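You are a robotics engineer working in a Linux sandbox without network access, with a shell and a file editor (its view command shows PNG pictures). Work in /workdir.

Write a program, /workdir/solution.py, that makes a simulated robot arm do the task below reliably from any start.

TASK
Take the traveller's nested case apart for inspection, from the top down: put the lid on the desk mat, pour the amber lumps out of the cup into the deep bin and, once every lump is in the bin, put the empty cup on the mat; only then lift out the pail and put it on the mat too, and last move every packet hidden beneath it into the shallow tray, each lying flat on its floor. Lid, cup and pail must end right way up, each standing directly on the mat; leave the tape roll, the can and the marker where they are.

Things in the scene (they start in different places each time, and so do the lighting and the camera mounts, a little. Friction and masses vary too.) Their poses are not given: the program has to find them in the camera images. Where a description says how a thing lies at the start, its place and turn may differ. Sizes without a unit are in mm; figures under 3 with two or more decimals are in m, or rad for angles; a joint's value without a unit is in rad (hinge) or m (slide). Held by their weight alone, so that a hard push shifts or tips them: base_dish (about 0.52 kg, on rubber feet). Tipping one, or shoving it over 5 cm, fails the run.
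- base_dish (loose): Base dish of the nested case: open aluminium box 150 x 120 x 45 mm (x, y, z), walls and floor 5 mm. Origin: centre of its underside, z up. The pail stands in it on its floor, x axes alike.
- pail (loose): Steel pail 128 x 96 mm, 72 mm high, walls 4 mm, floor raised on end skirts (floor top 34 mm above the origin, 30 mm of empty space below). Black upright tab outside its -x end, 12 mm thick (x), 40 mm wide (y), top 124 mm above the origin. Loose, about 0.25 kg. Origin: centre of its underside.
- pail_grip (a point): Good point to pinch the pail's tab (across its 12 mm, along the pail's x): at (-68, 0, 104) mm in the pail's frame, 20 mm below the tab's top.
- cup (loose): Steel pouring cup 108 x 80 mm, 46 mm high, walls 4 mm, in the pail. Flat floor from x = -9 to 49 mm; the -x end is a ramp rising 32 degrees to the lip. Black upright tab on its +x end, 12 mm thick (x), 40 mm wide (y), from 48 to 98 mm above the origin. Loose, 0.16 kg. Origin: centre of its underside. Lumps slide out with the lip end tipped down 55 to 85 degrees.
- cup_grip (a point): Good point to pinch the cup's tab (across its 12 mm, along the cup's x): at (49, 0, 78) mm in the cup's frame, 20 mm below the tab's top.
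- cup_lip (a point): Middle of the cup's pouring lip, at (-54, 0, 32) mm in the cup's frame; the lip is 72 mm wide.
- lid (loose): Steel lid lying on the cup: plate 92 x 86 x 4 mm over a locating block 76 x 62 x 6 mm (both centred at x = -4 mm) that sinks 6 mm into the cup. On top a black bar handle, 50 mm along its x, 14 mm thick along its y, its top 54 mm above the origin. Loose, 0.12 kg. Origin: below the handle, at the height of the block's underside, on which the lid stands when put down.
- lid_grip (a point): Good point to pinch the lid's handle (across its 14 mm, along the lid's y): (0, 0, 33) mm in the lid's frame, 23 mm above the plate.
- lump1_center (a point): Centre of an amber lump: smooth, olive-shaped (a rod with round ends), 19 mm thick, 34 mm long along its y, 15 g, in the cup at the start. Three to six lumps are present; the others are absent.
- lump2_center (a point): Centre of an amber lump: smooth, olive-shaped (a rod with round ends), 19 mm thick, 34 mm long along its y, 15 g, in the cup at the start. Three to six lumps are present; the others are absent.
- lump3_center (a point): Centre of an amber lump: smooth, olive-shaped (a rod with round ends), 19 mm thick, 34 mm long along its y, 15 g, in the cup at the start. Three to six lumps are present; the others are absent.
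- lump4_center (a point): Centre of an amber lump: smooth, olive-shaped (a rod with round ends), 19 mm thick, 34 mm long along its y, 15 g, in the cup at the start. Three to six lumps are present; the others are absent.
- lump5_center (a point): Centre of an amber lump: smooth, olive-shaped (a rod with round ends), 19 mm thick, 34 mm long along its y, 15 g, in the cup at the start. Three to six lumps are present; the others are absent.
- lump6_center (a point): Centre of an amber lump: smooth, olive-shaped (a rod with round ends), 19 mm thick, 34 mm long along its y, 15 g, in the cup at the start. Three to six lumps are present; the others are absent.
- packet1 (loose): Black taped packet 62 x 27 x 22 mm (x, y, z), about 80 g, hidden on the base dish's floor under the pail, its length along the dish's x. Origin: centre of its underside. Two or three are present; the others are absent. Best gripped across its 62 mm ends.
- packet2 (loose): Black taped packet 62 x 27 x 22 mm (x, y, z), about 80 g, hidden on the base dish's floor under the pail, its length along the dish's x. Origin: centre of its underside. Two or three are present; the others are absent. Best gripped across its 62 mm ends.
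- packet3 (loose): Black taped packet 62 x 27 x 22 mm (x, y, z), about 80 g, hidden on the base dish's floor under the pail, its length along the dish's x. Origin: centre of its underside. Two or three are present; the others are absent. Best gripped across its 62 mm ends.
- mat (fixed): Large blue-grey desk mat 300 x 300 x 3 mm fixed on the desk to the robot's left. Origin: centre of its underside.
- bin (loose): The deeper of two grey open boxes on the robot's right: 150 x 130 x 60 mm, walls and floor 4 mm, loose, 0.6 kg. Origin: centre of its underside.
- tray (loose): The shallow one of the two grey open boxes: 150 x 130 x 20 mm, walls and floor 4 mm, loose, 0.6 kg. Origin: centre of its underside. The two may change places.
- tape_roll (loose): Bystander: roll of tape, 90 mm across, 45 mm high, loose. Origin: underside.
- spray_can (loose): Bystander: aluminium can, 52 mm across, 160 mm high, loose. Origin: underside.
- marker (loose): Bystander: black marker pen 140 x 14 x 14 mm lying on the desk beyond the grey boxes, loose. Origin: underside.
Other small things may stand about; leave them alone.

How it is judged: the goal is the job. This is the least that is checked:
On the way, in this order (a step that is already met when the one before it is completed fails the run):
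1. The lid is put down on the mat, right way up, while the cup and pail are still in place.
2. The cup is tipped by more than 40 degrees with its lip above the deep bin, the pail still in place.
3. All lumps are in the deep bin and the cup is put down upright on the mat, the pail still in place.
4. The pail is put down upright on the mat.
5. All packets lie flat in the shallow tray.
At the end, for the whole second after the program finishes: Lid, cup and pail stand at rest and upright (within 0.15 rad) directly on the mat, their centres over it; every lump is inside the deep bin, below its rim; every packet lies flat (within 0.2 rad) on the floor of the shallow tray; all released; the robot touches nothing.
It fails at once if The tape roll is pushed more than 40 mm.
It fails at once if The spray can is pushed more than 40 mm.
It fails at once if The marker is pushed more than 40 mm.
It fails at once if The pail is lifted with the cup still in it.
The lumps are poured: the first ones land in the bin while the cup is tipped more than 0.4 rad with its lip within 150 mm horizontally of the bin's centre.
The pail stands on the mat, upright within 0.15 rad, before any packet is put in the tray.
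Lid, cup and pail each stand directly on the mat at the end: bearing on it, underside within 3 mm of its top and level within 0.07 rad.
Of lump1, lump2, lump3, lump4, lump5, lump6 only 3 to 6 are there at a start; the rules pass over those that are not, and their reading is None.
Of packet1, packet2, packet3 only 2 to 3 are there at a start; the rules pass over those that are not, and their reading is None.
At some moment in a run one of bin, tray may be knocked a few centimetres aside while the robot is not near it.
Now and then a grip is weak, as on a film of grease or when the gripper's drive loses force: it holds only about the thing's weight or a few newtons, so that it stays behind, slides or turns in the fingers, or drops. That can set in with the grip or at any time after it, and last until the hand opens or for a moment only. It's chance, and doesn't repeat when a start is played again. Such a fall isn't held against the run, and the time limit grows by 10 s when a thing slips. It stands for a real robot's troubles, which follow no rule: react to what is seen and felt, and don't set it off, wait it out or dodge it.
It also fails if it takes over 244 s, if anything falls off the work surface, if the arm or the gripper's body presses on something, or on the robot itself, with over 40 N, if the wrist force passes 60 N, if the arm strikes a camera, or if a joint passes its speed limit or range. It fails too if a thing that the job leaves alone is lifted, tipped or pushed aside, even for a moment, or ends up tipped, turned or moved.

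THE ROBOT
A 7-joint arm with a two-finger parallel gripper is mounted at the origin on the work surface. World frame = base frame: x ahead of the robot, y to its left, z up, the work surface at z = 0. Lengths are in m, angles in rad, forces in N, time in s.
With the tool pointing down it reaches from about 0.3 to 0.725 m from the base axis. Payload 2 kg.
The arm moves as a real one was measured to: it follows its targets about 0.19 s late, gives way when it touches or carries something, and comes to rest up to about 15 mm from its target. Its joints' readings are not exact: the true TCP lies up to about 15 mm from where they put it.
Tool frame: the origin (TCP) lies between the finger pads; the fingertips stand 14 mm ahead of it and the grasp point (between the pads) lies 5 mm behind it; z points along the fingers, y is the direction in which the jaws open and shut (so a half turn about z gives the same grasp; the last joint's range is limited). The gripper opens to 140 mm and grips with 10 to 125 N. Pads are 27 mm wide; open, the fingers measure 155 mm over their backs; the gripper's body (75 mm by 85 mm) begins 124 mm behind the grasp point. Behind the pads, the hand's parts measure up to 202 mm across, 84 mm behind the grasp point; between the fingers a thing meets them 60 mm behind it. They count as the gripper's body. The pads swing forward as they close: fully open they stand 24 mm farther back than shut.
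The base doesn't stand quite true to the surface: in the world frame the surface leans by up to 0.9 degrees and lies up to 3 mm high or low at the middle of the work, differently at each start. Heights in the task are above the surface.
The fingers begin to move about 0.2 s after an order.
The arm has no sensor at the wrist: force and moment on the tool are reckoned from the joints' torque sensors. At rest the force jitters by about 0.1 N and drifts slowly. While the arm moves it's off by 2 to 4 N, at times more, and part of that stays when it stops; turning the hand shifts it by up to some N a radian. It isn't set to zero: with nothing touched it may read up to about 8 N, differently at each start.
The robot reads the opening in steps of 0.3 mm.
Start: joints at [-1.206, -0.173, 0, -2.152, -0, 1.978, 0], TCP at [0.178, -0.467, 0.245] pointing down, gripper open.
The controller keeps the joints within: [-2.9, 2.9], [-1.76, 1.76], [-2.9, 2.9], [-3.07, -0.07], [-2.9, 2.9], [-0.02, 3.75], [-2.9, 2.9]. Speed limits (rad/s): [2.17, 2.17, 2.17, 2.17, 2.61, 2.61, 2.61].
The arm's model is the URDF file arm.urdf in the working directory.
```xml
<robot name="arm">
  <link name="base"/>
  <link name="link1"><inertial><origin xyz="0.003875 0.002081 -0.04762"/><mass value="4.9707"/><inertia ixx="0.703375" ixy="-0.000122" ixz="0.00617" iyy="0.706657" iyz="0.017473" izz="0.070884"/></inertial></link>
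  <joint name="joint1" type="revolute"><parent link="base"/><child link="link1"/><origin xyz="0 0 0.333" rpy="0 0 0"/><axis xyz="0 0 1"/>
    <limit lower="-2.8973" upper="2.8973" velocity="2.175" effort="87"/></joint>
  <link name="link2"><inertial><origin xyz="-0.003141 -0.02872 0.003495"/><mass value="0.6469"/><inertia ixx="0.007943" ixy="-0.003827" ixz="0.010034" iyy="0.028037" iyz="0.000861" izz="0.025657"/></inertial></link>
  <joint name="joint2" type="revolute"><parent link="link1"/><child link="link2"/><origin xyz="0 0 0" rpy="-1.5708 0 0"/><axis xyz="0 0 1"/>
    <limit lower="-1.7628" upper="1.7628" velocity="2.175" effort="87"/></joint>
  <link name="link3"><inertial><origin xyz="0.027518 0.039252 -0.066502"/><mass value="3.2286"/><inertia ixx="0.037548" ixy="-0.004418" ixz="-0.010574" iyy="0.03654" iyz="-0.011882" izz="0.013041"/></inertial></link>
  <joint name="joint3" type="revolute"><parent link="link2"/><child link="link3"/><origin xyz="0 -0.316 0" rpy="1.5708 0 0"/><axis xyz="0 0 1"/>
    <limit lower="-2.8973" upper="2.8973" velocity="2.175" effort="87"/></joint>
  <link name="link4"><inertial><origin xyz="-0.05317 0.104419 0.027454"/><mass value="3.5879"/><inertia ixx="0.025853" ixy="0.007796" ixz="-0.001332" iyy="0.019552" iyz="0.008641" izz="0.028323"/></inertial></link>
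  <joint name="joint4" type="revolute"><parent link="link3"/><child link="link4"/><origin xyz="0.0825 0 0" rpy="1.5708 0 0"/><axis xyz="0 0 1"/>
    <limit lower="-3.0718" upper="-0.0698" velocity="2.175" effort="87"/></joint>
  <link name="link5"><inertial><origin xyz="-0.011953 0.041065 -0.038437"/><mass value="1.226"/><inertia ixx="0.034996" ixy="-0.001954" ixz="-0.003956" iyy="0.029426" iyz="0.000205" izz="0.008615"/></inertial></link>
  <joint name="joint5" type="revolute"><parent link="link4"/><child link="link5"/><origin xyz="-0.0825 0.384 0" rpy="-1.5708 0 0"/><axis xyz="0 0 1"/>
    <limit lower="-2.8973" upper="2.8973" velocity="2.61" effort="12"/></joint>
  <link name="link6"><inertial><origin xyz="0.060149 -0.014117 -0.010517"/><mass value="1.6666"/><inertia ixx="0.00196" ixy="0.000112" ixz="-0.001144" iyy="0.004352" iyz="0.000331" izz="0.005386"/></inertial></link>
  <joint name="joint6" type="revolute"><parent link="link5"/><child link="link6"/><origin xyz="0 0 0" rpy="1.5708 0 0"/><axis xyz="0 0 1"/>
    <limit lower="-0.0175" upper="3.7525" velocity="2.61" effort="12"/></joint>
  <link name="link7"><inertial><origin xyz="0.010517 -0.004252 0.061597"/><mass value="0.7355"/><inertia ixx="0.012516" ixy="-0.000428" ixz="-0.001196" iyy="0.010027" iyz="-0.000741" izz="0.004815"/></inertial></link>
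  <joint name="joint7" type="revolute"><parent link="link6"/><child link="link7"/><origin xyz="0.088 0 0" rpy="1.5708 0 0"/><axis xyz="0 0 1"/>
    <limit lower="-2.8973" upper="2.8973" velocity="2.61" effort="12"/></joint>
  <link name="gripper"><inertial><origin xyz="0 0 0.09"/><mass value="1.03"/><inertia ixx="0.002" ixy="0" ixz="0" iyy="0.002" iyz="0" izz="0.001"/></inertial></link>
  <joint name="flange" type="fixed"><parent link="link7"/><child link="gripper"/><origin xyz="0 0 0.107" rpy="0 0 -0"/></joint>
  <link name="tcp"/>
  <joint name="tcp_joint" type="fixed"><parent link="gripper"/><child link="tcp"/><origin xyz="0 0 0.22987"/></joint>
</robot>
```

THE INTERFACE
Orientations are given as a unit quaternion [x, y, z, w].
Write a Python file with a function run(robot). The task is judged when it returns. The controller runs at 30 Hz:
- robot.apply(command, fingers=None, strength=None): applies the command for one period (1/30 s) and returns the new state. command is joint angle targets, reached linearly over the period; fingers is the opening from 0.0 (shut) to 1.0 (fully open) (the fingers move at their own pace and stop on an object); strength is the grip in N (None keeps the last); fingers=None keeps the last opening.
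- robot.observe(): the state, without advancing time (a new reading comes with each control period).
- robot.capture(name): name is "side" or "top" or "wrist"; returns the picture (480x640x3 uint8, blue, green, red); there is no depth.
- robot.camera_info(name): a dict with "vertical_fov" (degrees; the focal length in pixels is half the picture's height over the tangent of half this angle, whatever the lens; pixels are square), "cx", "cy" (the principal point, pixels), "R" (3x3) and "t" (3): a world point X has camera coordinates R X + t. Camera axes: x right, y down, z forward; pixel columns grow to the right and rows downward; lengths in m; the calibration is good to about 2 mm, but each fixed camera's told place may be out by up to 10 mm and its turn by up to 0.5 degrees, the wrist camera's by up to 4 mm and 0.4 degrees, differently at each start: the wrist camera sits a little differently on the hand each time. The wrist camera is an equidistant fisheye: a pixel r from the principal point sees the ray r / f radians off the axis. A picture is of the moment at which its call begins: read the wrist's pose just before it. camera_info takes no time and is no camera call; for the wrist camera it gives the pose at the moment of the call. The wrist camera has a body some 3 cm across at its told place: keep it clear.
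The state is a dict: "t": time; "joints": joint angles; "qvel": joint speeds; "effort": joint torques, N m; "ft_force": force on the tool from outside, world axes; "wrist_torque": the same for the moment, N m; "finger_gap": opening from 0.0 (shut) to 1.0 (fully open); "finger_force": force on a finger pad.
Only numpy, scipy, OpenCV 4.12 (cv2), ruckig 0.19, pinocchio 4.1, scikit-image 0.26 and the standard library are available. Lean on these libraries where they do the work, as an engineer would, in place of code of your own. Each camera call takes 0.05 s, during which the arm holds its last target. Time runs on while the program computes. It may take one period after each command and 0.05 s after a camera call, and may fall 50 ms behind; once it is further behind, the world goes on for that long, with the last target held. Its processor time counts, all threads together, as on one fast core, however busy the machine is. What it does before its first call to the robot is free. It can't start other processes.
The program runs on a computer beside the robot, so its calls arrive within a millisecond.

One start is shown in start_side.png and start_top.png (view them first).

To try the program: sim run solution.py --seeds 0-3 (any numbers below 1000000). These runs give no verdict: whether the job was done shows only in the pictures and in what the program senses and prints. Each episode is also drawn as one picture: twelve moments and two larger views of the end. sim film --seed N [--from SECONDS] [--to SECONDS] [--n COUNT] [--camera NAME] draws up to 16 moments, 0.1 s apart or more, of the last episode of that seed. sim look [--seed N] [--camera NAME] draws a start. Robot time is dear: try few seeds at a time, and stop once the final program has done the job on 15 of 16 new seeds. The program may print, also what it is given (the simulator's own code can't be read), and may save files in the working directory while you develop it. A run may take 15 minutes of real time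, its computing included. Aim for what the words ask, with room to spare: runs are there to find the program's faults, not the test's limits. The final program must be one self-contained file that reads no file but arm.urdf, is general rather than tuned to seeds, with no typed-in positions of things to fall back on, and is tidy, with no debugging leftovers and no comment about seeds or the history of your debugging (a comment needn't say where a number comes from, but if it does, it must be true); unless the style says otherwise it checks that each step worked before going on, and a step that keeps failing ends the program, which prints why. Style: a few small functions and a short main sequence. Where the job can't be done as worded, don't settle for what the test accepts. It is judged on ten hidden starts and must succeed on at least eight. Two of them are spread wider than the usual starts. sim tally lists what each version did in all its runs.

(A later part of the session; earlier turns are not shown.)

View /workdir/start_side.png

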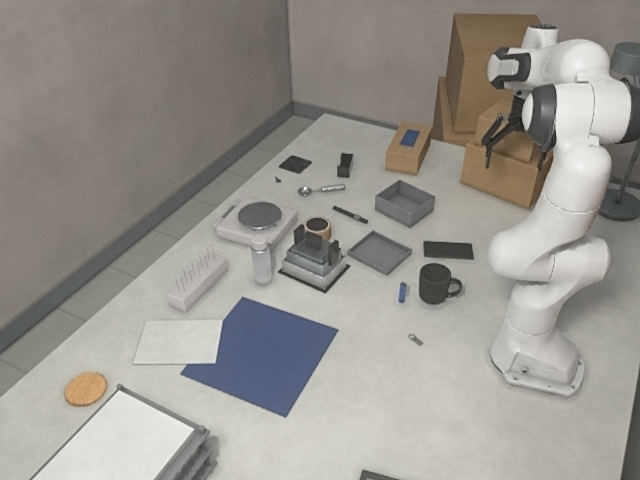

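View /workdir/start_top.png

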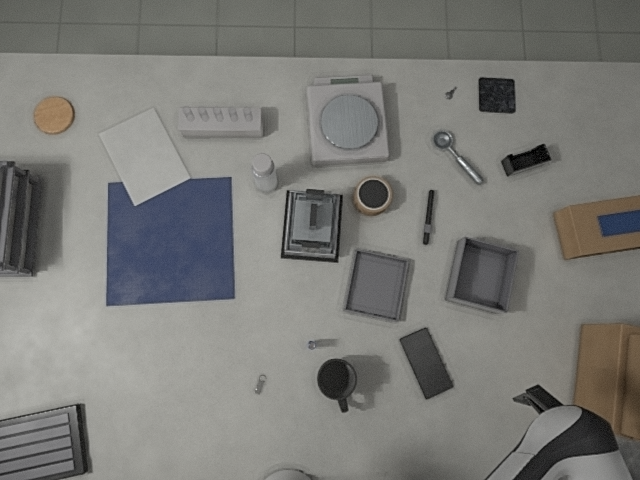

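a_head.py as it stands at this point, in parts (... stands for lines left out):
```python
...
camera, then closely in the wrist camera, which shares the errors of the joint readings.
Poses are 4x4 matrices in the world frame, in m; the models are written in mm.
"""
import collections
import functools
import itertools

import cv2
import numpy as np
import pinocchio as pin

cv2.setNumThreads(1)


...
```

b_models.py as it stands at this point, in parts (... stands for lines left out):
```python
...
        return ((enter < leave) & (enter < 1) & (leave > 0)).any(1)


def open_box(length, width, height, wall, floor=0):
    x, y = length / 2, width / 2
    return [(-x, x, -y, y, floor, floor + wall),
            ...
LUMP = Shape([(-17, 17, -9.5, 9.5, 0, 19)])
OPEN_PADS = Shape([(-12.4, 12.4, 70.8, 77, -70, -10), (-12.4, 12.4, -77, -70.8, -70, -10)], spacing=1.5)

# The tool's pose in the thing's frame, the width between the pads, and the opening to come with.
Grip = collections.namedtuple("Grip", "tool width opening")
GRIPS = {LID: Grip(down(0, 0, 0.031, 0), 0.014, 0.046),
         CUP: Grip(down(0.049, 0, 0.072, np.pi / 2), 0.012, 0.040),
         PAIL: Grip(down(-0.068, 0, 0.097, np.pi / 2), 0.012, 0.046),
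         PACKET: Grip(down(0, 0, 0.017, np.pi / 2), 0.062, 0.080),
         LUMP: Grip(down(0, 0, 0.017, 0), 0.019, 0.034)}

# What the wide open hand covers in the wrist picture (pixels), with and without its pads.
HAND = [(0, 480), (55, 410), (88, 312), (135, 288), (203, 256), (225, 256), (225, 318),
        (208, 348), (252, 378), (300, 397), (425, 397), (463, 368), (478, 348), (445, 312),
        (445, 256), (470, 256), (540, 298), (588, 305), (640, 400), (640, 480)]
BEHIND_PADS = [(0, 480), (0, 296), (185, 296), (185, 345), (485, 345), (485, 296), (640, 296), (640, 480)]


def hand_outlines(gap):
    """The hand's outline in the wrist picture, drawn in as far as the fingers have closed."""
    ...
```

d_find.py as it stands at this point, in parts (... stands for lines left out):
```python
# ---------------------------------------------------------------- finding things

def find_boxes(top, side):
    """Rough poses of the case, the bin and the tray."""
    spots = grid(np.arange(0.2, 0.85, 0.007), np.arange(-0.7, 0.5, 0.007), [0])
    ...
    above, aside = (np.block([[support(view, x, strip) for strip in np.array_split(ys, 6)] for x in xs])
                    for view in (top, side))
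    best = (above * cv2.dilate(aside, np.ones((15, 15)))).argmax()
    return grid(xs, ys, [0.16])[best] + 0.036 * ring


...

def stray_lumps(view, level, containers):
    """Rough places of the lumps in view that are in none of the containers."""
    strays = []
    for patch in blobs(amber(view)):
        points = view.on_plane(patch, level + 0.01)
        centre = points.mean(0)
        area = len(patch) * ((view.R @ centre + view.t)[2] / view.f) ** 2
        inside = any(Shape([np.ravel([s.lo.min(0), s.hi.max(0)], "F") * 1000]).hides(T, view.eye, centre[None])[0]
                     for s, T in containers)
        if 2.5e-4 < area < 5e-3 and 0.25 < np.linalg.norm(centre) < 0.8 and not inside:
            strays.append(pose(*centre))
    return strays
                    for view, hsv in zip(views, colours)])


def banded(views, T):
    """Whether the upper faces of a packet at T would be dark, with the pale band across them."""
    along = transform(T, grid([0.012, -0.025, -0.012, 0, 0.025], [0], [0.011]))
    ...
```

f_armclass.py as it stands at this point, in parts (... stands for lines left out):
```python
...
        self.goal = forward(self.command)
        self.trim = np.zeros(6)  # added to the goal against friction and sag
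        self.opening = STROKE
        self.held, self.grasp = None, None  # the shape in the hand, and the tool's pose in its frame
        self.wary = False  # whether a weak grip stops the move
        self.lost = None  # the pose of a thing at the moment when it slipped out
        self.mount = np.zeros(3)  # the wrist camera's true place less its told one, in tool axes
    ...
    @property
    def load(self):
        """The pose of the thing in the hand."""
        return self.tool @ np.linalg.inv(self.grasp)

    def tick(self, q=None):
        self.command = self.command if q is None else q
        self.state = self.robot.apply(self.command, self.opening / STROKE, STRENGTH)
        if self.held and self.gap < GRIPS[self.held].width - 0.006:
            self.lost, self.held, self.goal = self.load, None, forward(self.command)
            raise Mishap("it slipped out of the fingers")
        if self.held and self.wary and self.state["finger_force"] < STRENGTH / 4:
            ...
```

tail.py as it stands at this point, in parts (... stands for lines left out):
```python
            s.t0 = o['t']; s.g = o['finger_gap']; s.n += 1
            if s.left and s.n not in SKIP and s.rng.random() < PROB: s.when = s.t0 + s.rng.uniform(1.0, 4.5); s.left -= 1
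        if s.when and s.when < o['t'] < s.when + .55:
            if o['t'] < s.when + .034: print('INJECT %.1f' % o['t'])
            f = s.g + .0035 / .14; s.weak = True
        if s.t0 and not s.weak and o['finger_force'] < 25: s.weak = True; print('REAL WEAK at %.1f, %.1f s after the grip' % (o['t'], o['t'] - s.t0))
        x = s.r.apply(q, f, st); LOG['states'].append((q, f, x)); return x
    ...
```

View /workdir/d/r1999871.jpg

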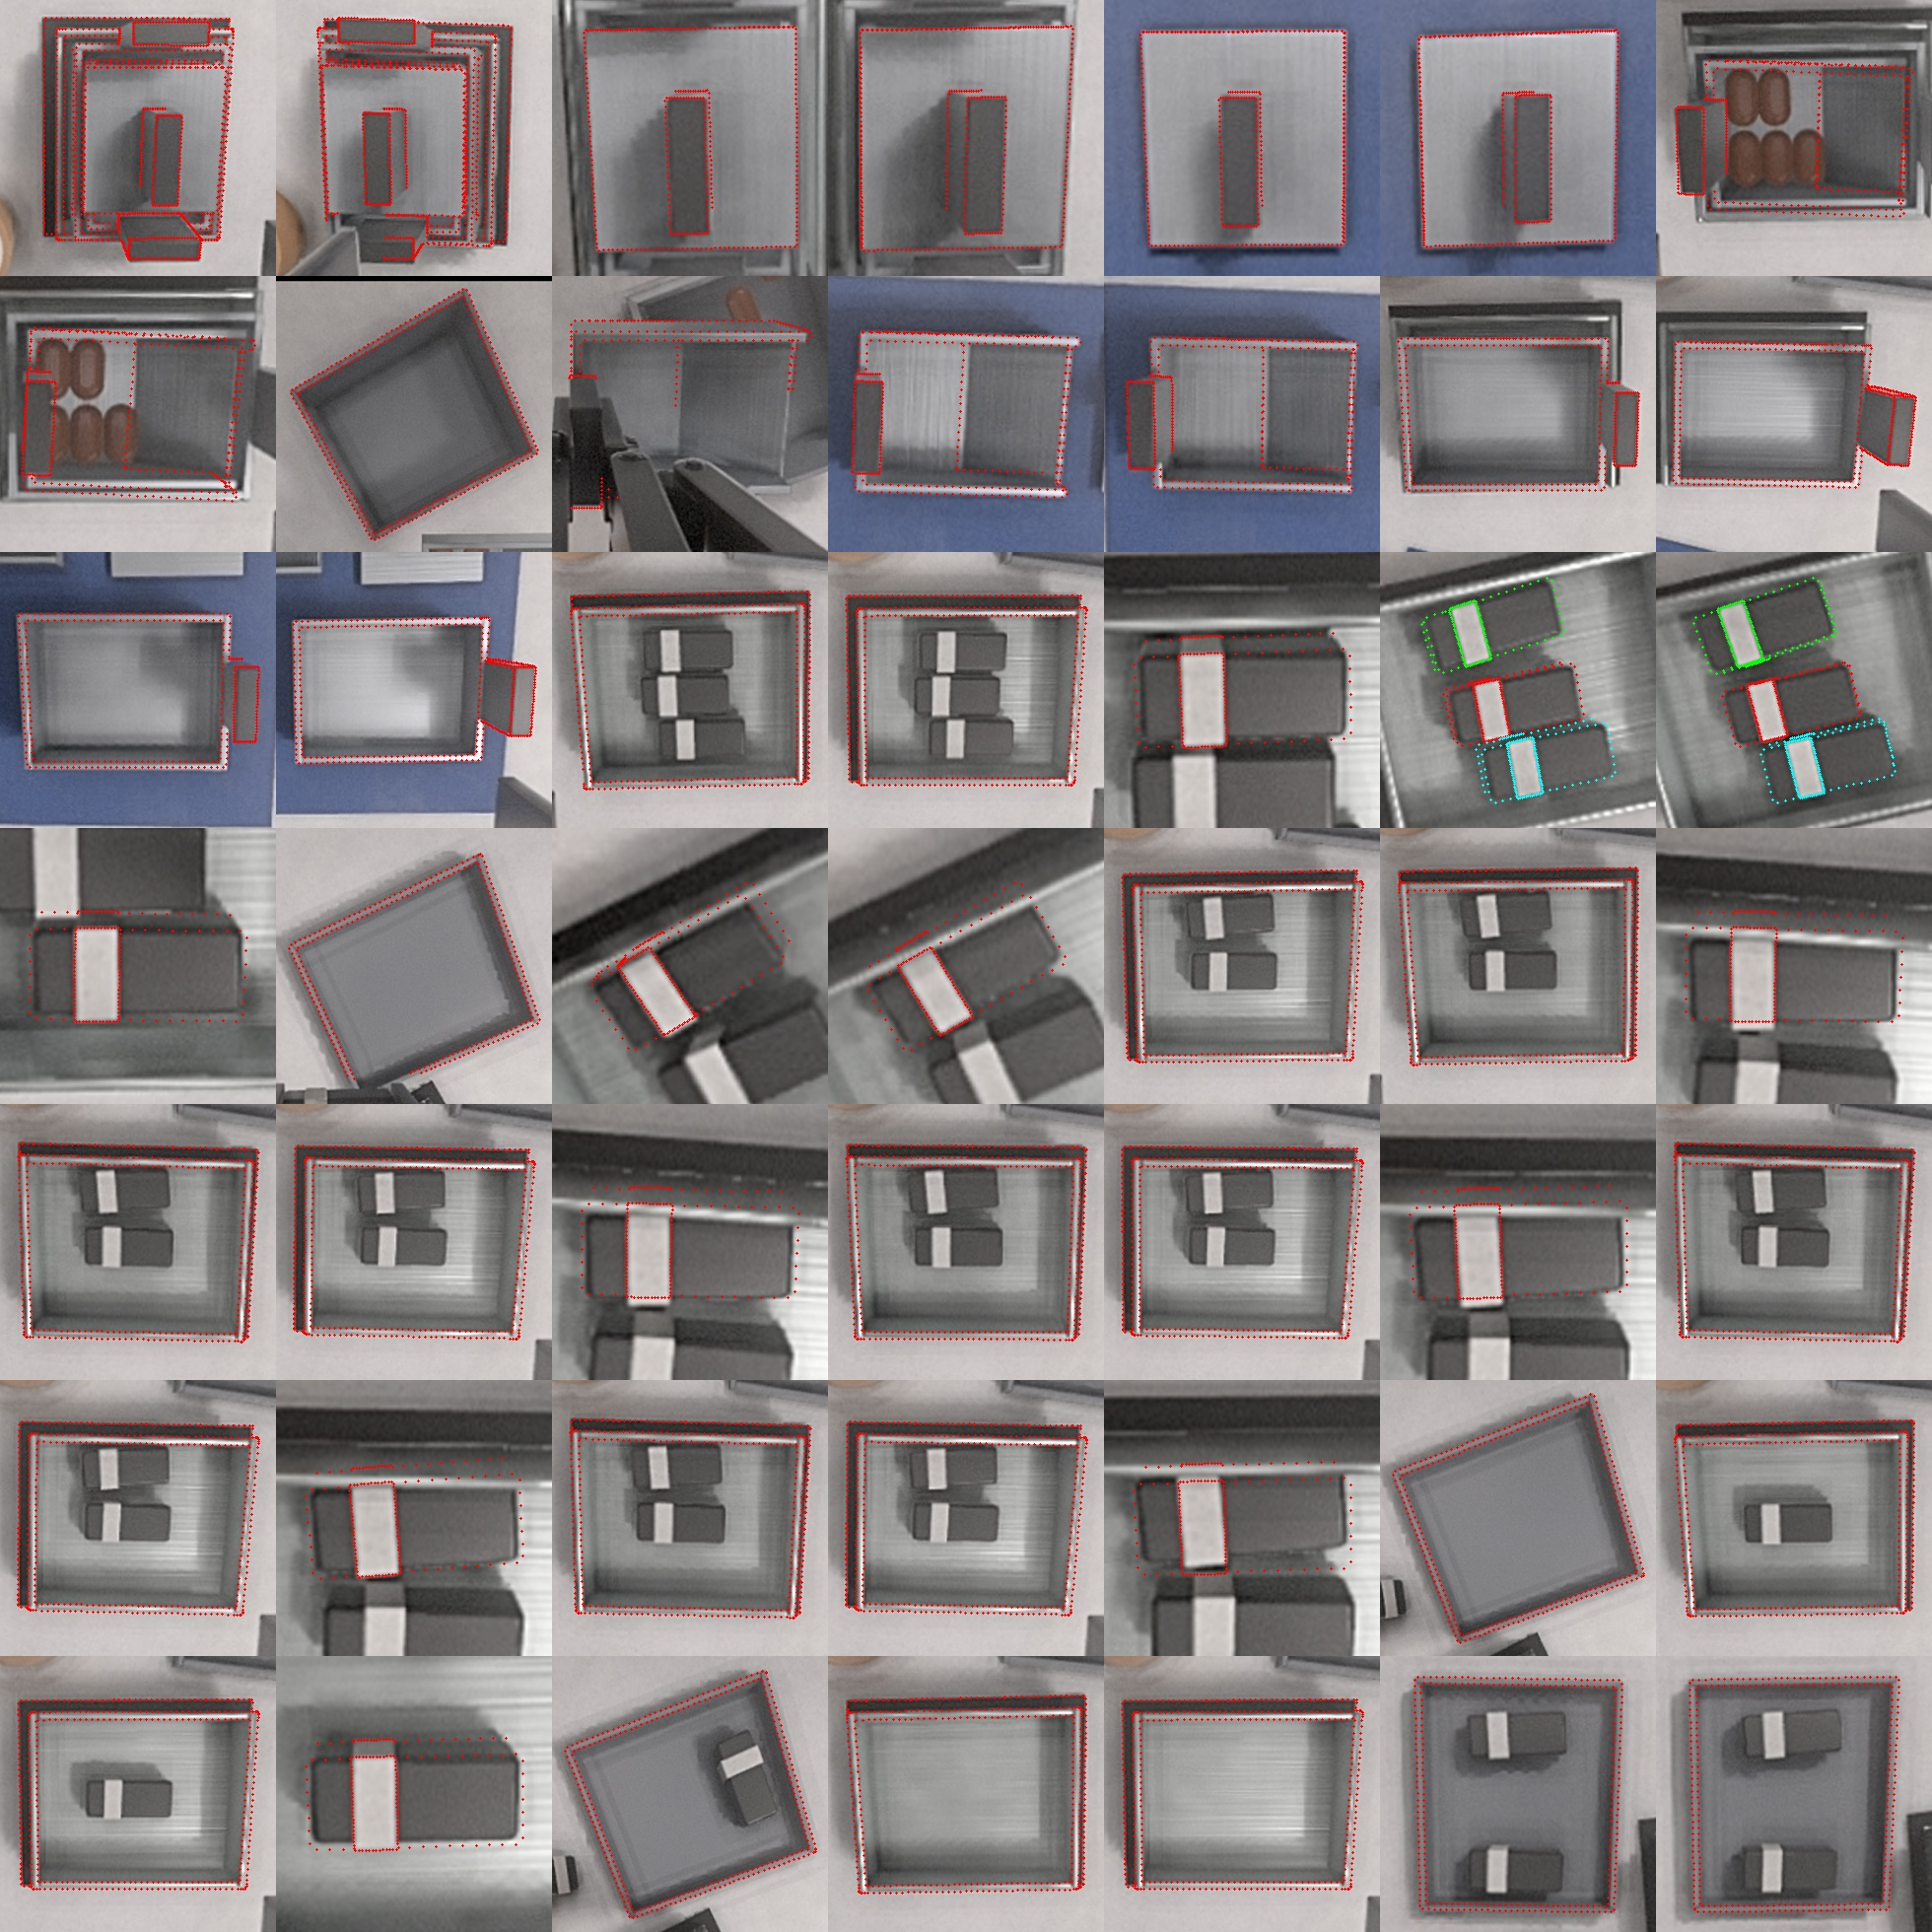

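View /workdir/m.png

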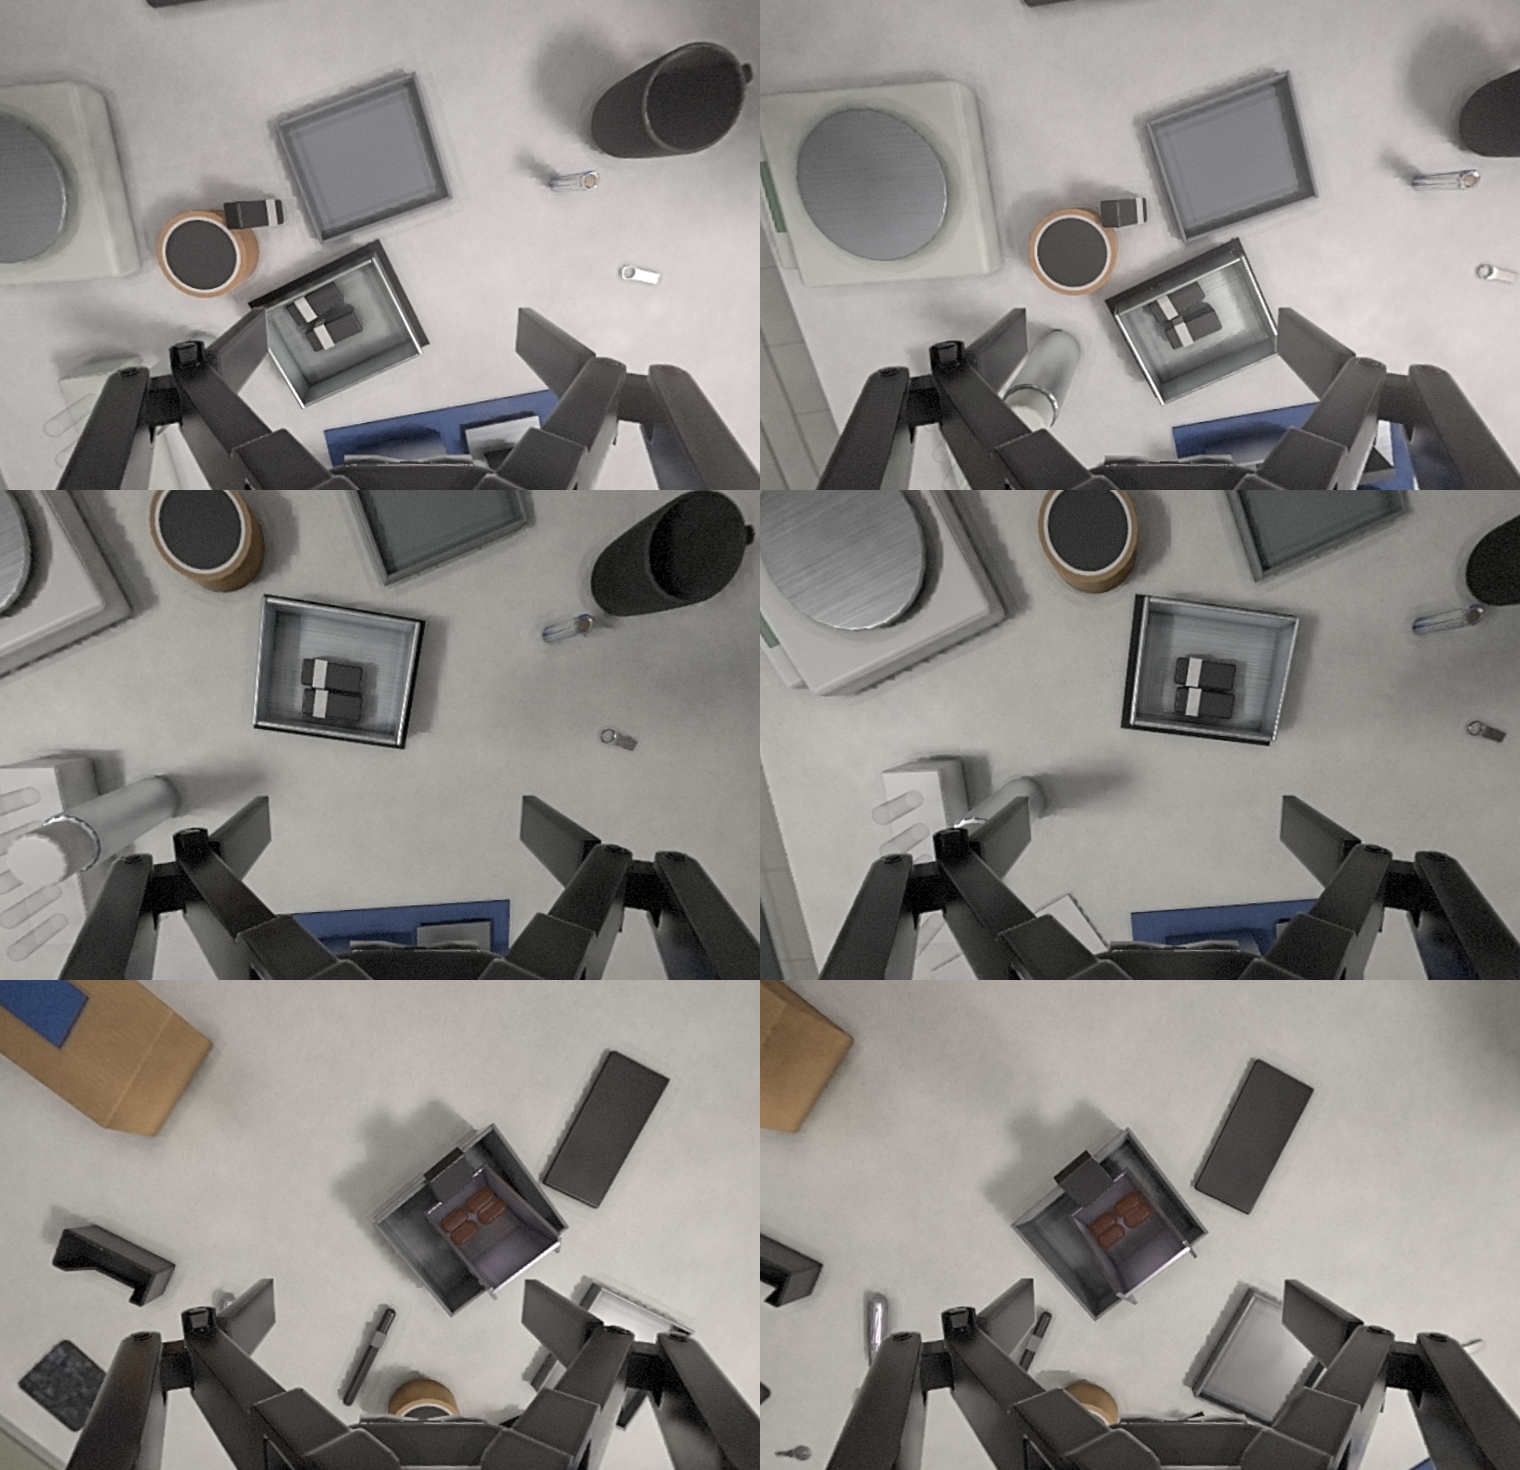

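```bash
cd /workdir; python - <<'E'
s=open('a_head.py').read()
s=s.replace("import collections\n","import collections\nimport copy\n").replace("import pinocchio as pin\n","import pinocchio as pin\nfrom scipy.spatial import KDTree\n")
open('a_head.py','w').write(s)

s=open('b_models.py').read()
a=s.index("# The tool's pose in");b=s.index("# What the wide open")
s=s[:a]+'''# The tool's pose in the thing's frame, the width between the pads, and the opening to come with.
# The first grip of each thing is the usual one; the others are for when it has toppled.
Grip = collections.namedtuple("Grip", "tool width opening")
GRIPS = {
    LID: [Grip(down(0, 0, 0.031, 0), 0.014, 0.046), Grip(down(0, 0, 0.038, np.pi / 2), 0.05, 0.07)],
    CUP: [Grip(down(0.049, 0, 0.072, np.pi / 2), 0.012, 0.04)]
         + [Grip(down(x, 0, 0.036, 0), 0.08, 0.104) for x in (0.035, 0, -0.03)],
    PAIL: [Grip(down(-0.068, 0, 0.097, np.pi / 2), 0.012, 0.046)]
          + [Grip(down(x, 0, 0.06, 0), 0.096, 0.12) for x in (-0.04, 0, 0.04)],
    PACKET: [Grip(down(0, 0, 0.017, np.pi / 2), 0.062, 0.08)]
            + [Grip(down(x, 0, 0.018, 0), 0.027, 0.04) for x in (-0.012, 0.012)],
    LUMP: [Grip(down(0, 0, 0.017, 0), 0.019, 0.034), Grip(down(0, 0, 0.017, np.pi / 2), 0.034, 0.048)],
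}

'''+s[b:]
open('b_models.py','w').write(s)

s=open('c_vision.py').read()
a=s.index("        angle = np.arctan2(self.gy");b=s.index("    def project")
s=s[:a]+'''        self.set_edges(u, v, np.arctan2(self.gy[v, u], self.gx[v, u]))

    def set_edges(self, u, v, angle):
        """Keep the edge pixels, and for each direction every pixel's distance from the nearest."""
        self.edges = u, v, angle
        self.distance = np.empty((BINS,) + self.grey.shape, np.float32)
        for k in range(BINS):
            near = abs(wrap(angle - k * np.pi / BINS, np.pi)) < np.pi / BINS
            blank = np.ones(self.grey.shape, np.uint8)
            blank[v[near], u[near]] = 0
            self.distance[k] = cv2.distanceTransform(blank, cv2.DIST_L2, 3)

    def without(self, things):
        """A copy of the view without the edges that the known things account for."""
        def features(u, v, angle):
            return np.c_[u, v, 5 * np.cos(2 * angle), 5 * np.sin(2 * angle)]

        known = [features(*self.project(points).T, np.arctan2(normals[:, 1], normals[:, 0]))
                 for points, normals, _ in (self.outline(*thing, things) for thing in things)]
        distance, _ = KDTree(np.vstack([np.zeros(4), *known])).query(features(*self.edges), distance_upper_bound=4)
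        view = copy.copy(self)
        view.set_edges(*(values[np.isinf(distance)] for values in self.edges))
        return view

'''+s[b:]
a=s.index("def rummage")
s=s[:a]+'''def rummage(shape, place, views, screens, attitudes, heights, count=12):
    """Fitted poses and their qualities for a thing lying about a place at any heading."""
    shifts, turns = grid(span(0.14, 0.0055), span(0.14, 0.0055), heights), np.arange(42) * np.pi / 21
    rough, unexplained = [], [view.without(screens) for view in views]
    for pitch, roll in attitudes:
        T = pose(pitch=pitch, roll=roll) @ pose(*-shape.middle)
        T = pose(*place[:2, 3], place[2, 3] - underside(shape, T)) @ T
        scores = scan(shape, T, shifts, turns, unexplained, screens, 5.0, 50)
        rough += peaks(scores, T, shifts, turns, 6, 0.022, 0.4)
    poses = [rock(shape, T, views, screens) for T, _ in sorted(rough, key=lambda fit: -fit[1])[:count]]
    return [(T, quality(shape, T, views + unexplained, screens)) for T in poses]


'''
s=s.replace('''    fit, resting = (T, quality(shape, T, views, screens)), locate(shape, [level], views, screens, reach=0.004, tries=2)
    return resting if resting[1] > fit[1] - 0.05 else fit
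''','''    resting, score = locate(shape, [level], views, screens, reach=0.004, tries=2)
    return resting if score > quality(shape, T, views, screens) - 0.05 else T
''')
open('c_vision.py','w').write(s)
s=open('b_models.py').read()
s=s.replace("def open_box","def underside(shape, T):\n    return transform(T, shape.corners)[:, 2].min()\n\n\ndef open_box")
open('b_models.py','w').write(s)

s=open('d_find.py').read()
a=s.index("def banded(")
s=s[:a]+'''def upper_face(T):
    """A frame on the packet's uppermost long face: x along the packet, z out of the face."""
    faces = [T @ pose(z=0.011, roll=k * np.pi / 2) @ pose(z=(0.011, 0.0135)[k % 2]) for k in range(4)]
    return max(faces, key=lambda face: face[2, 2])


def banded(views, T):
    """Whether the upper face of a packet at T is dark, with the pale band across it."""
    points = transform(upper_face(T), grid([0.012, -0.025, -0.012, 0, 0.025], [0], [0]))
    band, *body = np.mean([view.lookup(view.grey, points) for view in views], axis=0)
    return max(body) < 0.7 * band


def band_extent(view, face):
    """Where the pale band begins and ends across a packet's upper face."""
    across = span(0.022, 0.0005)
    points = transform(face, grid(0.012 + span(0.003, 0.001), across, [0]))
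    profile = view.lookup(view.grey, points).reshape(-1, len(across)).mean(0)
    dim = across[profile < 0.85 * np.median(profile[abs(across) < 0.006])]
    return dim[dim < 0].max(initial=-0.022), dim[dim > 0].min(initial=0.022)


def by_band(T, views, screens):
    """A level packet's pose, flat or on its side as the length of its band tells."""
    face = upper_face(T)
    if tilt_of(face) > 0.1:
        return T @ pose(z=0.022, roll=np.pi) if T[2, 2] < 0 else T
    begin, end = min((band_extent(view, face) for view in views), key=np.ptp)
    flat = end - begin > 0.0235
    note('band', round(1000 * (end - begin), 1))
    if flat and tilt_of(T) < 0.1:
        return T
    guess = upright(face) @ pose(y=(begin + end) / 2)
    guess = guess @ (pose(z=-0.022) if flat else pose(y=0.011, z=-0.0135, roll=np.pi / 2))
    return locate(PACKET, [guess], views, screens, reach=0.002, rise=0.008)[0]


def distinct_packets(fits, views, screens):
    found = []
    for T, score in sorted(fits, key=lambda fit: -fit[1]):
        offsets = [np.linalg.solve(upright(upper_face(X)), upper_face(T))[:2, 3] for X in found]
        if score > 0.38 and banded(views, T) and not any((abs(offset) < (0.04, 0.018)).all() for offset in offsets):
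            found.append(by_band(T, views, screens))
    return found


def packets_in(box, T, views):
    """Poses of the packets on the floor of the dish or the tray."""
    fits = matches(PACKET, T @ pose(z=box.hi[0, 2]), views, [(box, T)], reach=0.057, turn=np.pi, step=0.003,
                   tries=14, slack=ON_FLOOR)
    return distinct_packets(fits, views, [(box, T)])


def lies_flat_in(box, T, packet):
    """Whether a packet lies on its broad side, on the floor of the dish or the tray."""
    corners = transform(np.linalg.solve(T, packet), PACKET.corners)
    within = (abs(corners[:, :2]) < box.hi[0, :2] + 0.001).all() and corners[:, 2].max() < 0.04
    return within and tilt_of(packet) < 0.15


'''
s=s.replace("""        inside = any(Shape([np.ravel([s.lo.min(0), s.hi.max(0)], "F") * 1000]).hides(T, view.eye, centre[None])[0]
                     for s, T in containers)
""","""        inside = any(cv2.pointPolygonTest(silhouette, patch.mean(0), False) > 0 for silhouette in silhouettes)
""").replace("    strays = []\n","    silhouettes = [cv2.convexHull(np.float32(view.project(transform(T, s.corners)))) for s, T in containers]\n    strays = []\n")
open('d_find.py','w').write(s)

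s=open('f_armclass.py').read()
s=s.replace("        self.held, self.grasp = None, None  # the shape in the hand, and the tool's pose in its frame\n","        self.held, self.grip = None, None  # the shape in the hand, and how it is held\n        self.last_felt = None  # its pose when the pads last pressed on it\n")
s=s.replace("self.grasp","self.grip.tool").replace("GRIPS[self.held].width","self.grip.width")
s=s.replace("        if self.held and self.gap <","        if self.held and self.state[\"finger_force\"] > 1 and self.gap > self.grip.width - 0.006:\n            self.last_felt = self.load\n        if self.held and self.gap <").replace("self.lost, self.held, self.goal = self.load, None,","self.lost, self.held, self.goal = self.last_felt, None,")
open('f_armclass.py','w').write(s)

s=open('g_task.py').read()
a=s.index("    def top_under");b=s.index("        back = np.linalg.inv(upright(T))")
s=s[:a]+'''    def obstacles(self, shape, near):
        """Points on the things around a pose, other than the shape."""
        return np.vstack([self.can] + [transform(T, s.points) for s, T in self.others(shape, near)])

    def top_under(self, shape, T, margin):
        """The height of the tallest known thing within a margin of the shape's footprint."""
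        points = self.obstacles(shape, T)
'''+s[b:]
s=s.replace('''def underside(shape, T):
    return transform(T, shape.corners)[:, 2].min()


''','')
s=s.replace("        self.packets = None  # how many there are\n","        self.packet_count = None\n        self.packets = []  # the poses of those last seen\n")
s=s.replace("        return [(s, T) for s, T in self.poses.items() if s is not shape and apart(T, near) < 0.25]","        return [(s, T) for s, T in self.poses.items() if s is not shape and apart(T, near) < 0.28]")
s=s.replace('''    arm.rise(LOOK)
    arm.opening, pictures''','''    withdraw(arm)
    arm.opening, pictures''')
s=s.replace('''def snapshots(''','''def overhead(tool):
    """A pose above a tool pose, pointing down, at the height for travelling."""
    return within_reach(down(*tool[:2, 3], LOOK, yaw_of(tool)))


def withdraw(arm):
    """Take the empty hand back along the fingers and up."""
    if arm.goal[2, 2] > -0.98 and arm.goal[2, 3] < 0.17:
        arm.move(arm.goal @ pose(z=-0.05), 0.2)
    if np.linalg.norm(difference(overhead(arm.goal), arm.goal)) > 0.02:
        arm.move(overhead(arm.goal), 0.3)


def snapshots(''')
a=s.index("def find(arm");b=s.index("def find_box")
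s=s[:a]+'''def find(arm, scene, shape):
    """Look for the lid, the cup or the pail, and note its pose; gives that and the views."""
    T, fallen = scene.poses[shape], arm.lost is not None
    place = arm.lost @ pose(*shape.middle) if fallen else T
    yaw = yaw_of(handy(upright(T) @ GRIPS[shape][0].tool))
    views = look_around(arm, place) if fallen else look(arm, T, yaw)
    screens = scene.others(shape, place)

    def best(fits):
        return max(((X, score * scene.bears(shape, X) * min(1, 0.4 + 0.8 * black_handle(shape, X, views, screens)))
                    for X, score in fits), key=lambda fit: fit[1])

    fits = matches(shape, T, views, screens, reach=0.012, rise=0.008, tries=6)
    for attitudes, sure in (([(0, 0)] + tipped(0.35), 0.64), (tipped(0.7, 1.1, np.pi / 2), 0.55)):
        if best(fits)[1] < (sure if fallen else GOOD_FIT):
            fits += rummage(shape, upright(place, scene.level), views, screens, attitudes, (0, 0.025, 0.06))
    T, score = best(fits)
    say(arm, 'find', show(T), score, len(fits)); pic(views, [(shape, T)], screens)
    if score < POOR_FIT:
        raise Mishap("it is nowhere to be seen")
    scene.poses[shape] = T
    return T, views


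'''+s[b:]
s=s.replace("GOOD_FIT, SURE_FIT = 0.44, 0.56  # qualities","POOR_FIT, GOOD_FIT = 0.35, 0.44  # qualities").replace("score < 0.38","score < POOR_FIT")
a=s.index("def grasp_for");b=s.index("def safe_height")
s=s[:a]+'''def hand_room(tool, opening, inner, points, level):
    """How far the hand stays from the points and the desk; the fingers count from inner outwards."""
    outer, tip = opening / 2 + 0.008, 0.014 - 1.2 * opening ** 2
    lo = np.array([(-1, inner, -0.062), (-1, -1, -0.12), (-1, -1, -0.35)])  # fingers, links, body
    hi = np.array([(0.0135, outer, tip), (0.02, outer + 0.025, -0.062), (0.05, outer + 0.02, -0.12)])
    local = transform(np.linalg.inv(tool), points)
    local = np.c_[abs(local[:, :2]), local[:, 2]][:, None]
    corners = transform(tool, (hi[:, None] * grid((-1, 1), (-1, 1), [1])).reshape(-1, 3))
    return min(np.maximum(lo - local, local - hi).max(2).min(), corners[:, 2].min() - level + 0.006)


def grasps(shape, T):
    """Ways to take a thing at T, as (awkwardness, tool pose, grip).

    The hand may be shifted along the pads, lean between them, or come askew so that the
    closing pads turn the thing.
    """
    options = itertools.product(enumerate(GRIPS[shape]), span(1.0, 0.2), span(0.6, 0.3), span(0.009, 0.003))
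    for (rank, grip), lean, skew, shift in options:
        held = grip.tool @ pose(z=0.006, pitch=lean) @ pose(shift, z=-0.006 - 0.004 * abs(lean))
        tool = T @ held @ pose(roll=skew)
        tilt = np.pi - tilt_of(tool)
        if tilt < 1.2:
            cost = tilt ** 2 + lean ** 2 + 0.4 * (lean != 0) + abs(skew) + 25 * abs(shift) + 0.6 * (rank > 0)
            yield cost, tool, grip._replace(tool=held)


def approach(tool):
    """The poses from which the hand comes down to a tool pose."""
    hover = tool @ pose(z=-0.055)
    return overhead(hover), hover


def choose_grasp(arm, scene, shape, T):
    """The least awkward tool pose and grip that is clear of other things and within reach."""
    others = np.vstack([scene.obstacles(shape, T)]
                       + [transform(X, PACKET.points) for X in scene.packets if apart(X, T) > 0.005])
    own, best = transform(T, shape.points), (4.0, None, None)
    for cost, tool, grip in sorted(grasps(shape, T), key=lambda grasp: grasp[0]):
        if cost > best[0]:
            break
        room = min(hand_room(tool, grip.opening, grip.width / 2 - 0.003, others, scene.level),
                   hand_room(tool, grip.opening, grip.opening / 2, own, scene.level))
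        cost += 40 * max(0, 0.006 - room) + 200 * max(0, 0.001 - room)
        for X in sorted(both_ways(tool), key=lambda X: -np.allclose(X, handy(tool))):
            high, hover = approach(X)
            if cost < best[0] and straightest_elbow(line(arm.goal, high, 4) + line(high, hover, 4) + [X], arm.command) < -0.6:
                best = cost, X, grip._replace(tool=grip.tool @ np.linalg.solve(tool, X))
    if best[1] is None:
        raise Mishap("it lies so that the fingers cannot take it")
    note('grasp cost', round(best[0], 2), 'width', best[2].width, 'tilt', round(np.pi - tilt_of(best[1]), 2), 'lean', round(np.pi - tilt_of(best[2].tool), 2))
    return best[1:]


def pick(arm, scene, shape, T):
    """Grip a thing and lift it; if the grip goes weak on the way up, put it straight back."""
    T = upright(T) if tilt_of(T) < 0.08 else T
    tool, grip = choose_grasp(arm, scene, shape, T)
    arm.opening = grip.opening
    for place in approach(tool):
        arm.move(place, limit=20)
    if shape is PACKET and tilt_of(T) < 0.08:
        views = [arm.view()]
        closer, score = locate(shape, [T], views, scene.others(shape, T), reach=0.004, slack=ON_FLOOR)
        say(arm, 'closer', difference(closer, T), score); pic(views, [(shape, closer)])
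        if score > GOOD_FIT:
            tool = nudged(tool, difference(closer, T) * (1, 1, 0, 0, 0, 0.5))
    if arm.feed(tool, tool[:3, 2], 0.05, 7) and np.linalg.norm(difference(tool, arm.tool)[:3]) > 0.01:
        raise Mishap("the fingers came down on something")
    before = difference(arm.tool, tool)
    arm.fingers(0.0)
    say(arm, 'grip', before, arm.gap, arm.state['finger_force'])
    if abs(arm.gap - grip.width) > 0.006:
        raise Mishap(f"the fingers closed to {arm.gap * 1000:.0f} mm")
    arm.held, arm.grip, arm.last_felt, arm.wary, start = shape, grip, T, True, arm.goal
    try:
        arm.rise(max(start[2, 3] + 0.03, safe_height(arm, scene, start)), 0.15)
    except WeakGrip:
        arm.move(start, 0.2)
        arm.fingers(grip.opening)
        raise
    finally:
        arm.wary = False
    arm.lost = None


'''+s[b:]
s=s.replace("arm.grasp","arm.grip.tool")
a=s.index("def put_down");b=s.index("def peek")
s=s[:a]+'''def put_down(arm, scene, spot):
    """Stand the load in the middle of a spot, whichever way round is easier, and give its pose."""
    def awkwardness(tool):
        elbow = straightest_elbow(line(arm.goal, within_reach(at_height(tool, tool[2, 3] + 0.11)), 6), arm.command)
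        room = hand_room(tool, arm.grip.opening, 0, scene.obstacles(arm.held, tool), scene.level)
        return abs(twist_of(tool)) / 2 + 2 * max(-1.3, elbow) + 50 * max(0, -room)

    tool = min((T @ pose(*-arm.held.middle[:2]) @ arm.grip.tool for T in both_ways(spot)), key=awkwardness)
    carry(arm, scene, tool)
    arm.move(at_height(tool, tool[2, 3] + 0.045), 0.2, 18)
    if not arm.feed(at_height(tool, tool[2, 3] - 0.035), np.array([0, 0, -1]), 0.035, 3.5):
        raise Mishap("nothing was felt underneath")
    say(arm, 'touch', difference(arm.tool, tool))
    T = upright(arm.load, spot[2, 3])
    arm.fingers(arm.grip.opening)
    return T


'''+s[b:]
s=s.replace("    if shape is CUP and not scene.poured:\n","    by_tab = arm.grip.width == GRIPS[shape][0].width and arm.grip.tool[2, 2] < -0.99\n    if shape is CUP and by_tab and not scene.poured:\n")
s=s.replace("    scene.poured = all(cup_is_empty","    scene.poured &= all(cup_is_empty").replace("        let_go(arm)\n","        arm.fingers(arm.grip.opening)\n")
a=s.index("def fallen_packet");b=s.index("def attempt")
s=s[:a]+'''def fallen_packet(arm, scene):
    """The pose of the packet that slipped out, or None if it lies flat in the dish or the tray."""
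    views, screens = look_around(arm, arm.lost), scene.others(PACKET, arm.lost)
    attitudes = [(0, 0), (0, np.pi / 2), (0, 0.7), (0, -0.7)] + [(a, 0) for a in (-1.0, -0.65, -0.3, 0.3, 0.65, 1.0)]
    fits = rummage(PACKET, upright(arm.lost, scene.level), views, screens, attitudes, (0.003, 0.03), 30)
    scene.packets = distinct_packets(fits, views, screens)
    say(arm, 'fallen', *map(show, scene.packets)); pic(views, [(PACKET, T) for T in scene.packets or [arm.lost]])
    loose = [T for T in scene.packets if not any(lies_flat_in(box, scene.poses[box], T) for box in (DISH, TRAY))]
    return min(loose, key=lambda T: apart(T, arm.lost), default=None)


def next_packet(arm, scene):
    """The pose of the packet to be moved next, or None if the dish is empty."""
    if arm.lost is not None:
        packet = fallen_packet(arm, scene)
        if packet is not None:
            return packet
        arm.lost = None
    views = look(arm, scene.poses[DISH], yaw_of(handy(scene.poses[DISH] @ GRIPS[PACKET][0].tool)))
    scene.packets = packets_in(DISH, find_box(arm, scene, DISH, views), views)
    say(arm, 'packets', *map(show, scene.packets))
    if scene.packet_count is None and len(scene.packets) < 2:
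        raise Mishap("the dish shows fewer than two packets")
    scene.packet_count = scene.packet_count or len(scene.packets)
    return max(scene.packets, key=lambda T: T[:3, 3] @ arm.goal[:3, 0], default=None)


def packets_to_tray(arm, scene):
    for _ in range(6):
        if not arm.held:
            packet = next_packet(arm, scene)
            if packet is None:
                break
            pick(arm, scene, PACKET, packet)
        tray, views = peek(arm, scene, TRAY)
        put_down(arm, scene, free_slot(tray, packets_in(TRAY, tray, views)))
    views = look(arm, scene.poses[TRAY], wrap(yaw_of(scene.poses[TRAY]), np.pi))
    tray = find_box(arm, scene, TRAY, views)
    flat = [T for T in packets_in(TRAY, tray, views) if lies_flat_in(TRAY, tray, T)]
    say(arm, 'final', *[show(np.linalg.solve(tray, T)) for T in flat])
    if len(flat) < scene.packet_count:
        arm.lost = tray
        raise Mishap(f"only {len(flat)} of {scene.packet_count} lie flat in the tray")


'''+s[b:]
s=s.replace("    return grid(xs, ys, [0.16])[best] + 0.036 * ring","XX")
open('g_task.py','w').write(s)
s=open('d_find.py').read().replace("+ 0.036 * ring","+ 0.028 * ring");open('d_find.py','w').write(s)
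s=open('tail.py').read().replace("if o['t'] < s.when + .034: print","if not s.weak: print").replace(".0035 / .14",".003 / .14");open('tail.py','w').write(s)
E
cat > t14.py <<'E'
exec(open('ld.py').read())
exec(open('g_task.py').read())
class A: pass
def pair(tag,m,t):
    L=pickle.load(open('d/%s.pkl'%tag,'rb'));tt=np.array([s[3]['t'] for s in L['shots']]);k=abs(tt-t).argmin();V=[]
    for n,im,i,st in L['shots'][k-1:k+1]:
        H=forward(st['joints']);i=dict(i);i['t']=i['t']-i['R']@H[:3,:3]@np.array(m);V.append(View(im,i,hand_outlines(st['finger_gap']*.14)))
    a=A();a.command=st['joints'];a.goal=H;a.state=st;return V,a
ims=[]
def say(a,*x): print(*x)
def pic(v,it,sc=()): ims.append(draw(v[0],it,sc,size=400))
def look_around(a,T): return a.V
def case(tag,m,t,poses,lost,shape):
    V,a=pair(tag,m,t);a.V=V;a.lost=lost;sc=Scene(poses,np.array([[.78,.1,.16]]),None);t0=time.time()
    try:
        T=fallen_packet(a,sc) if shape is PACKET else find(a,sc,shape)[0]
        print('time',time.time()-t0);t0=time.time()
        if T is not None: choose_grasp(a,sc,shape,T);print('plan',time.time()-t0)
    except Mishap as e: print(e)
m7=[-.0006,-.0014,.0007];m1=[-.0022,-.0032,.0005];m6=[-.0008,.0007,.0026]
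case('r1978308',m7,83.5,{DISH:pose(.587,-.0232,.0057,-.18),TRAY:pose(.4847,-.198,0,.348)},pose(.589,-.024),PACKET)
P={DISH:pose(.6204,.0596,.0056,.287),TRAY:pose(.5563,-.1144,.002,.165)}
case('r1999871',m1,83.3,P,pose(.63,.03),PACKET)
case('r1999871',m1,97.9,P,pose(.58,0),PACKET)
case('r1967629',[.0025,.0005,-.0016],49.2,{DISH:pose(.67,-.07,-.002,-.3),BIN:pose(.4806,-.37,-.001,-.085),CUP:pose(.67,-.07,.04,-.3)},pose(.48,-.33),CUP)
P={DISH:pose(.675,-.082,.001,-.32),BIN:pose(.5267,-.4096,.008,.095),CUP:pose(.67,-.07,.04,-.3)}
for t,l in((41,pose(.55,-.33)),(66.5,pose(.52,-.43)),(74,pose(.5,-.45))): case('r1979507',m6,t,dict(P),l,CUP)
sheet(ims,4)
E
python t14.py
```

View /workdir/m.png

```text
    band 26.5
    band 26.5
fallen (591.4 -21.8 11.8 yaw -0.176 tilt 0.000) (592.2 5.4 12.3 yaw -0.170 tilt 0.000)
time 17.849696397781372
    band 26.5
    band 26.5
    band 26.5
fallen (625.8 61.3 10.3 yaw 0.302 tilt 0.000) (639.9 25.4 10.8 yaw 0.377 tilt 0.001) (606.4 88.1 9.9 yaw 0.294 tilt 0.000)
time 9.852351903915405
    band 27.0
    band 25.0
fallen (625.5 59.0 9.1 yaw 0.311 tilt 0.023) (639.6 21.7 12.2 yaw 0.372 tilt 0.000)
time 10.152003526687622
find (469.6 -343.1 27.6 yaw -1.654 tilt 0.580) 0.5508572913684645 18
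time 7.364372968673706
    grasp cost 0.94 width 0.08 tilt 0.58 lean 0.0
plan 0.15306353569030762
find (557.7 -354.1 68.2 yaw -0.808 tilt 0.005) 0.5914339478037166 18
time 7.911766052246094
    grasp cost 0.0 width 0.012 tilt 0.0 lean 0.0
plan 0.08440041542053223
find (504.5 -530.7 63.9 yaw -1.678 tilt 1.524) 0.4799370960583798 30
time 17.147632122039795
    grasp cost 2.66 width 0.08 tilt 0.6 lean 1.0
plan 2.2205233573913574
find (518.1 -469.6 43.8 yaw -3.050 tilt 1.827) 0.4991424786881982 30
time 16.175777435302734
    grasp cost 3.59 width 0.012 tilt 0.84 lean 1.0
plan 0.22182750701904297
```

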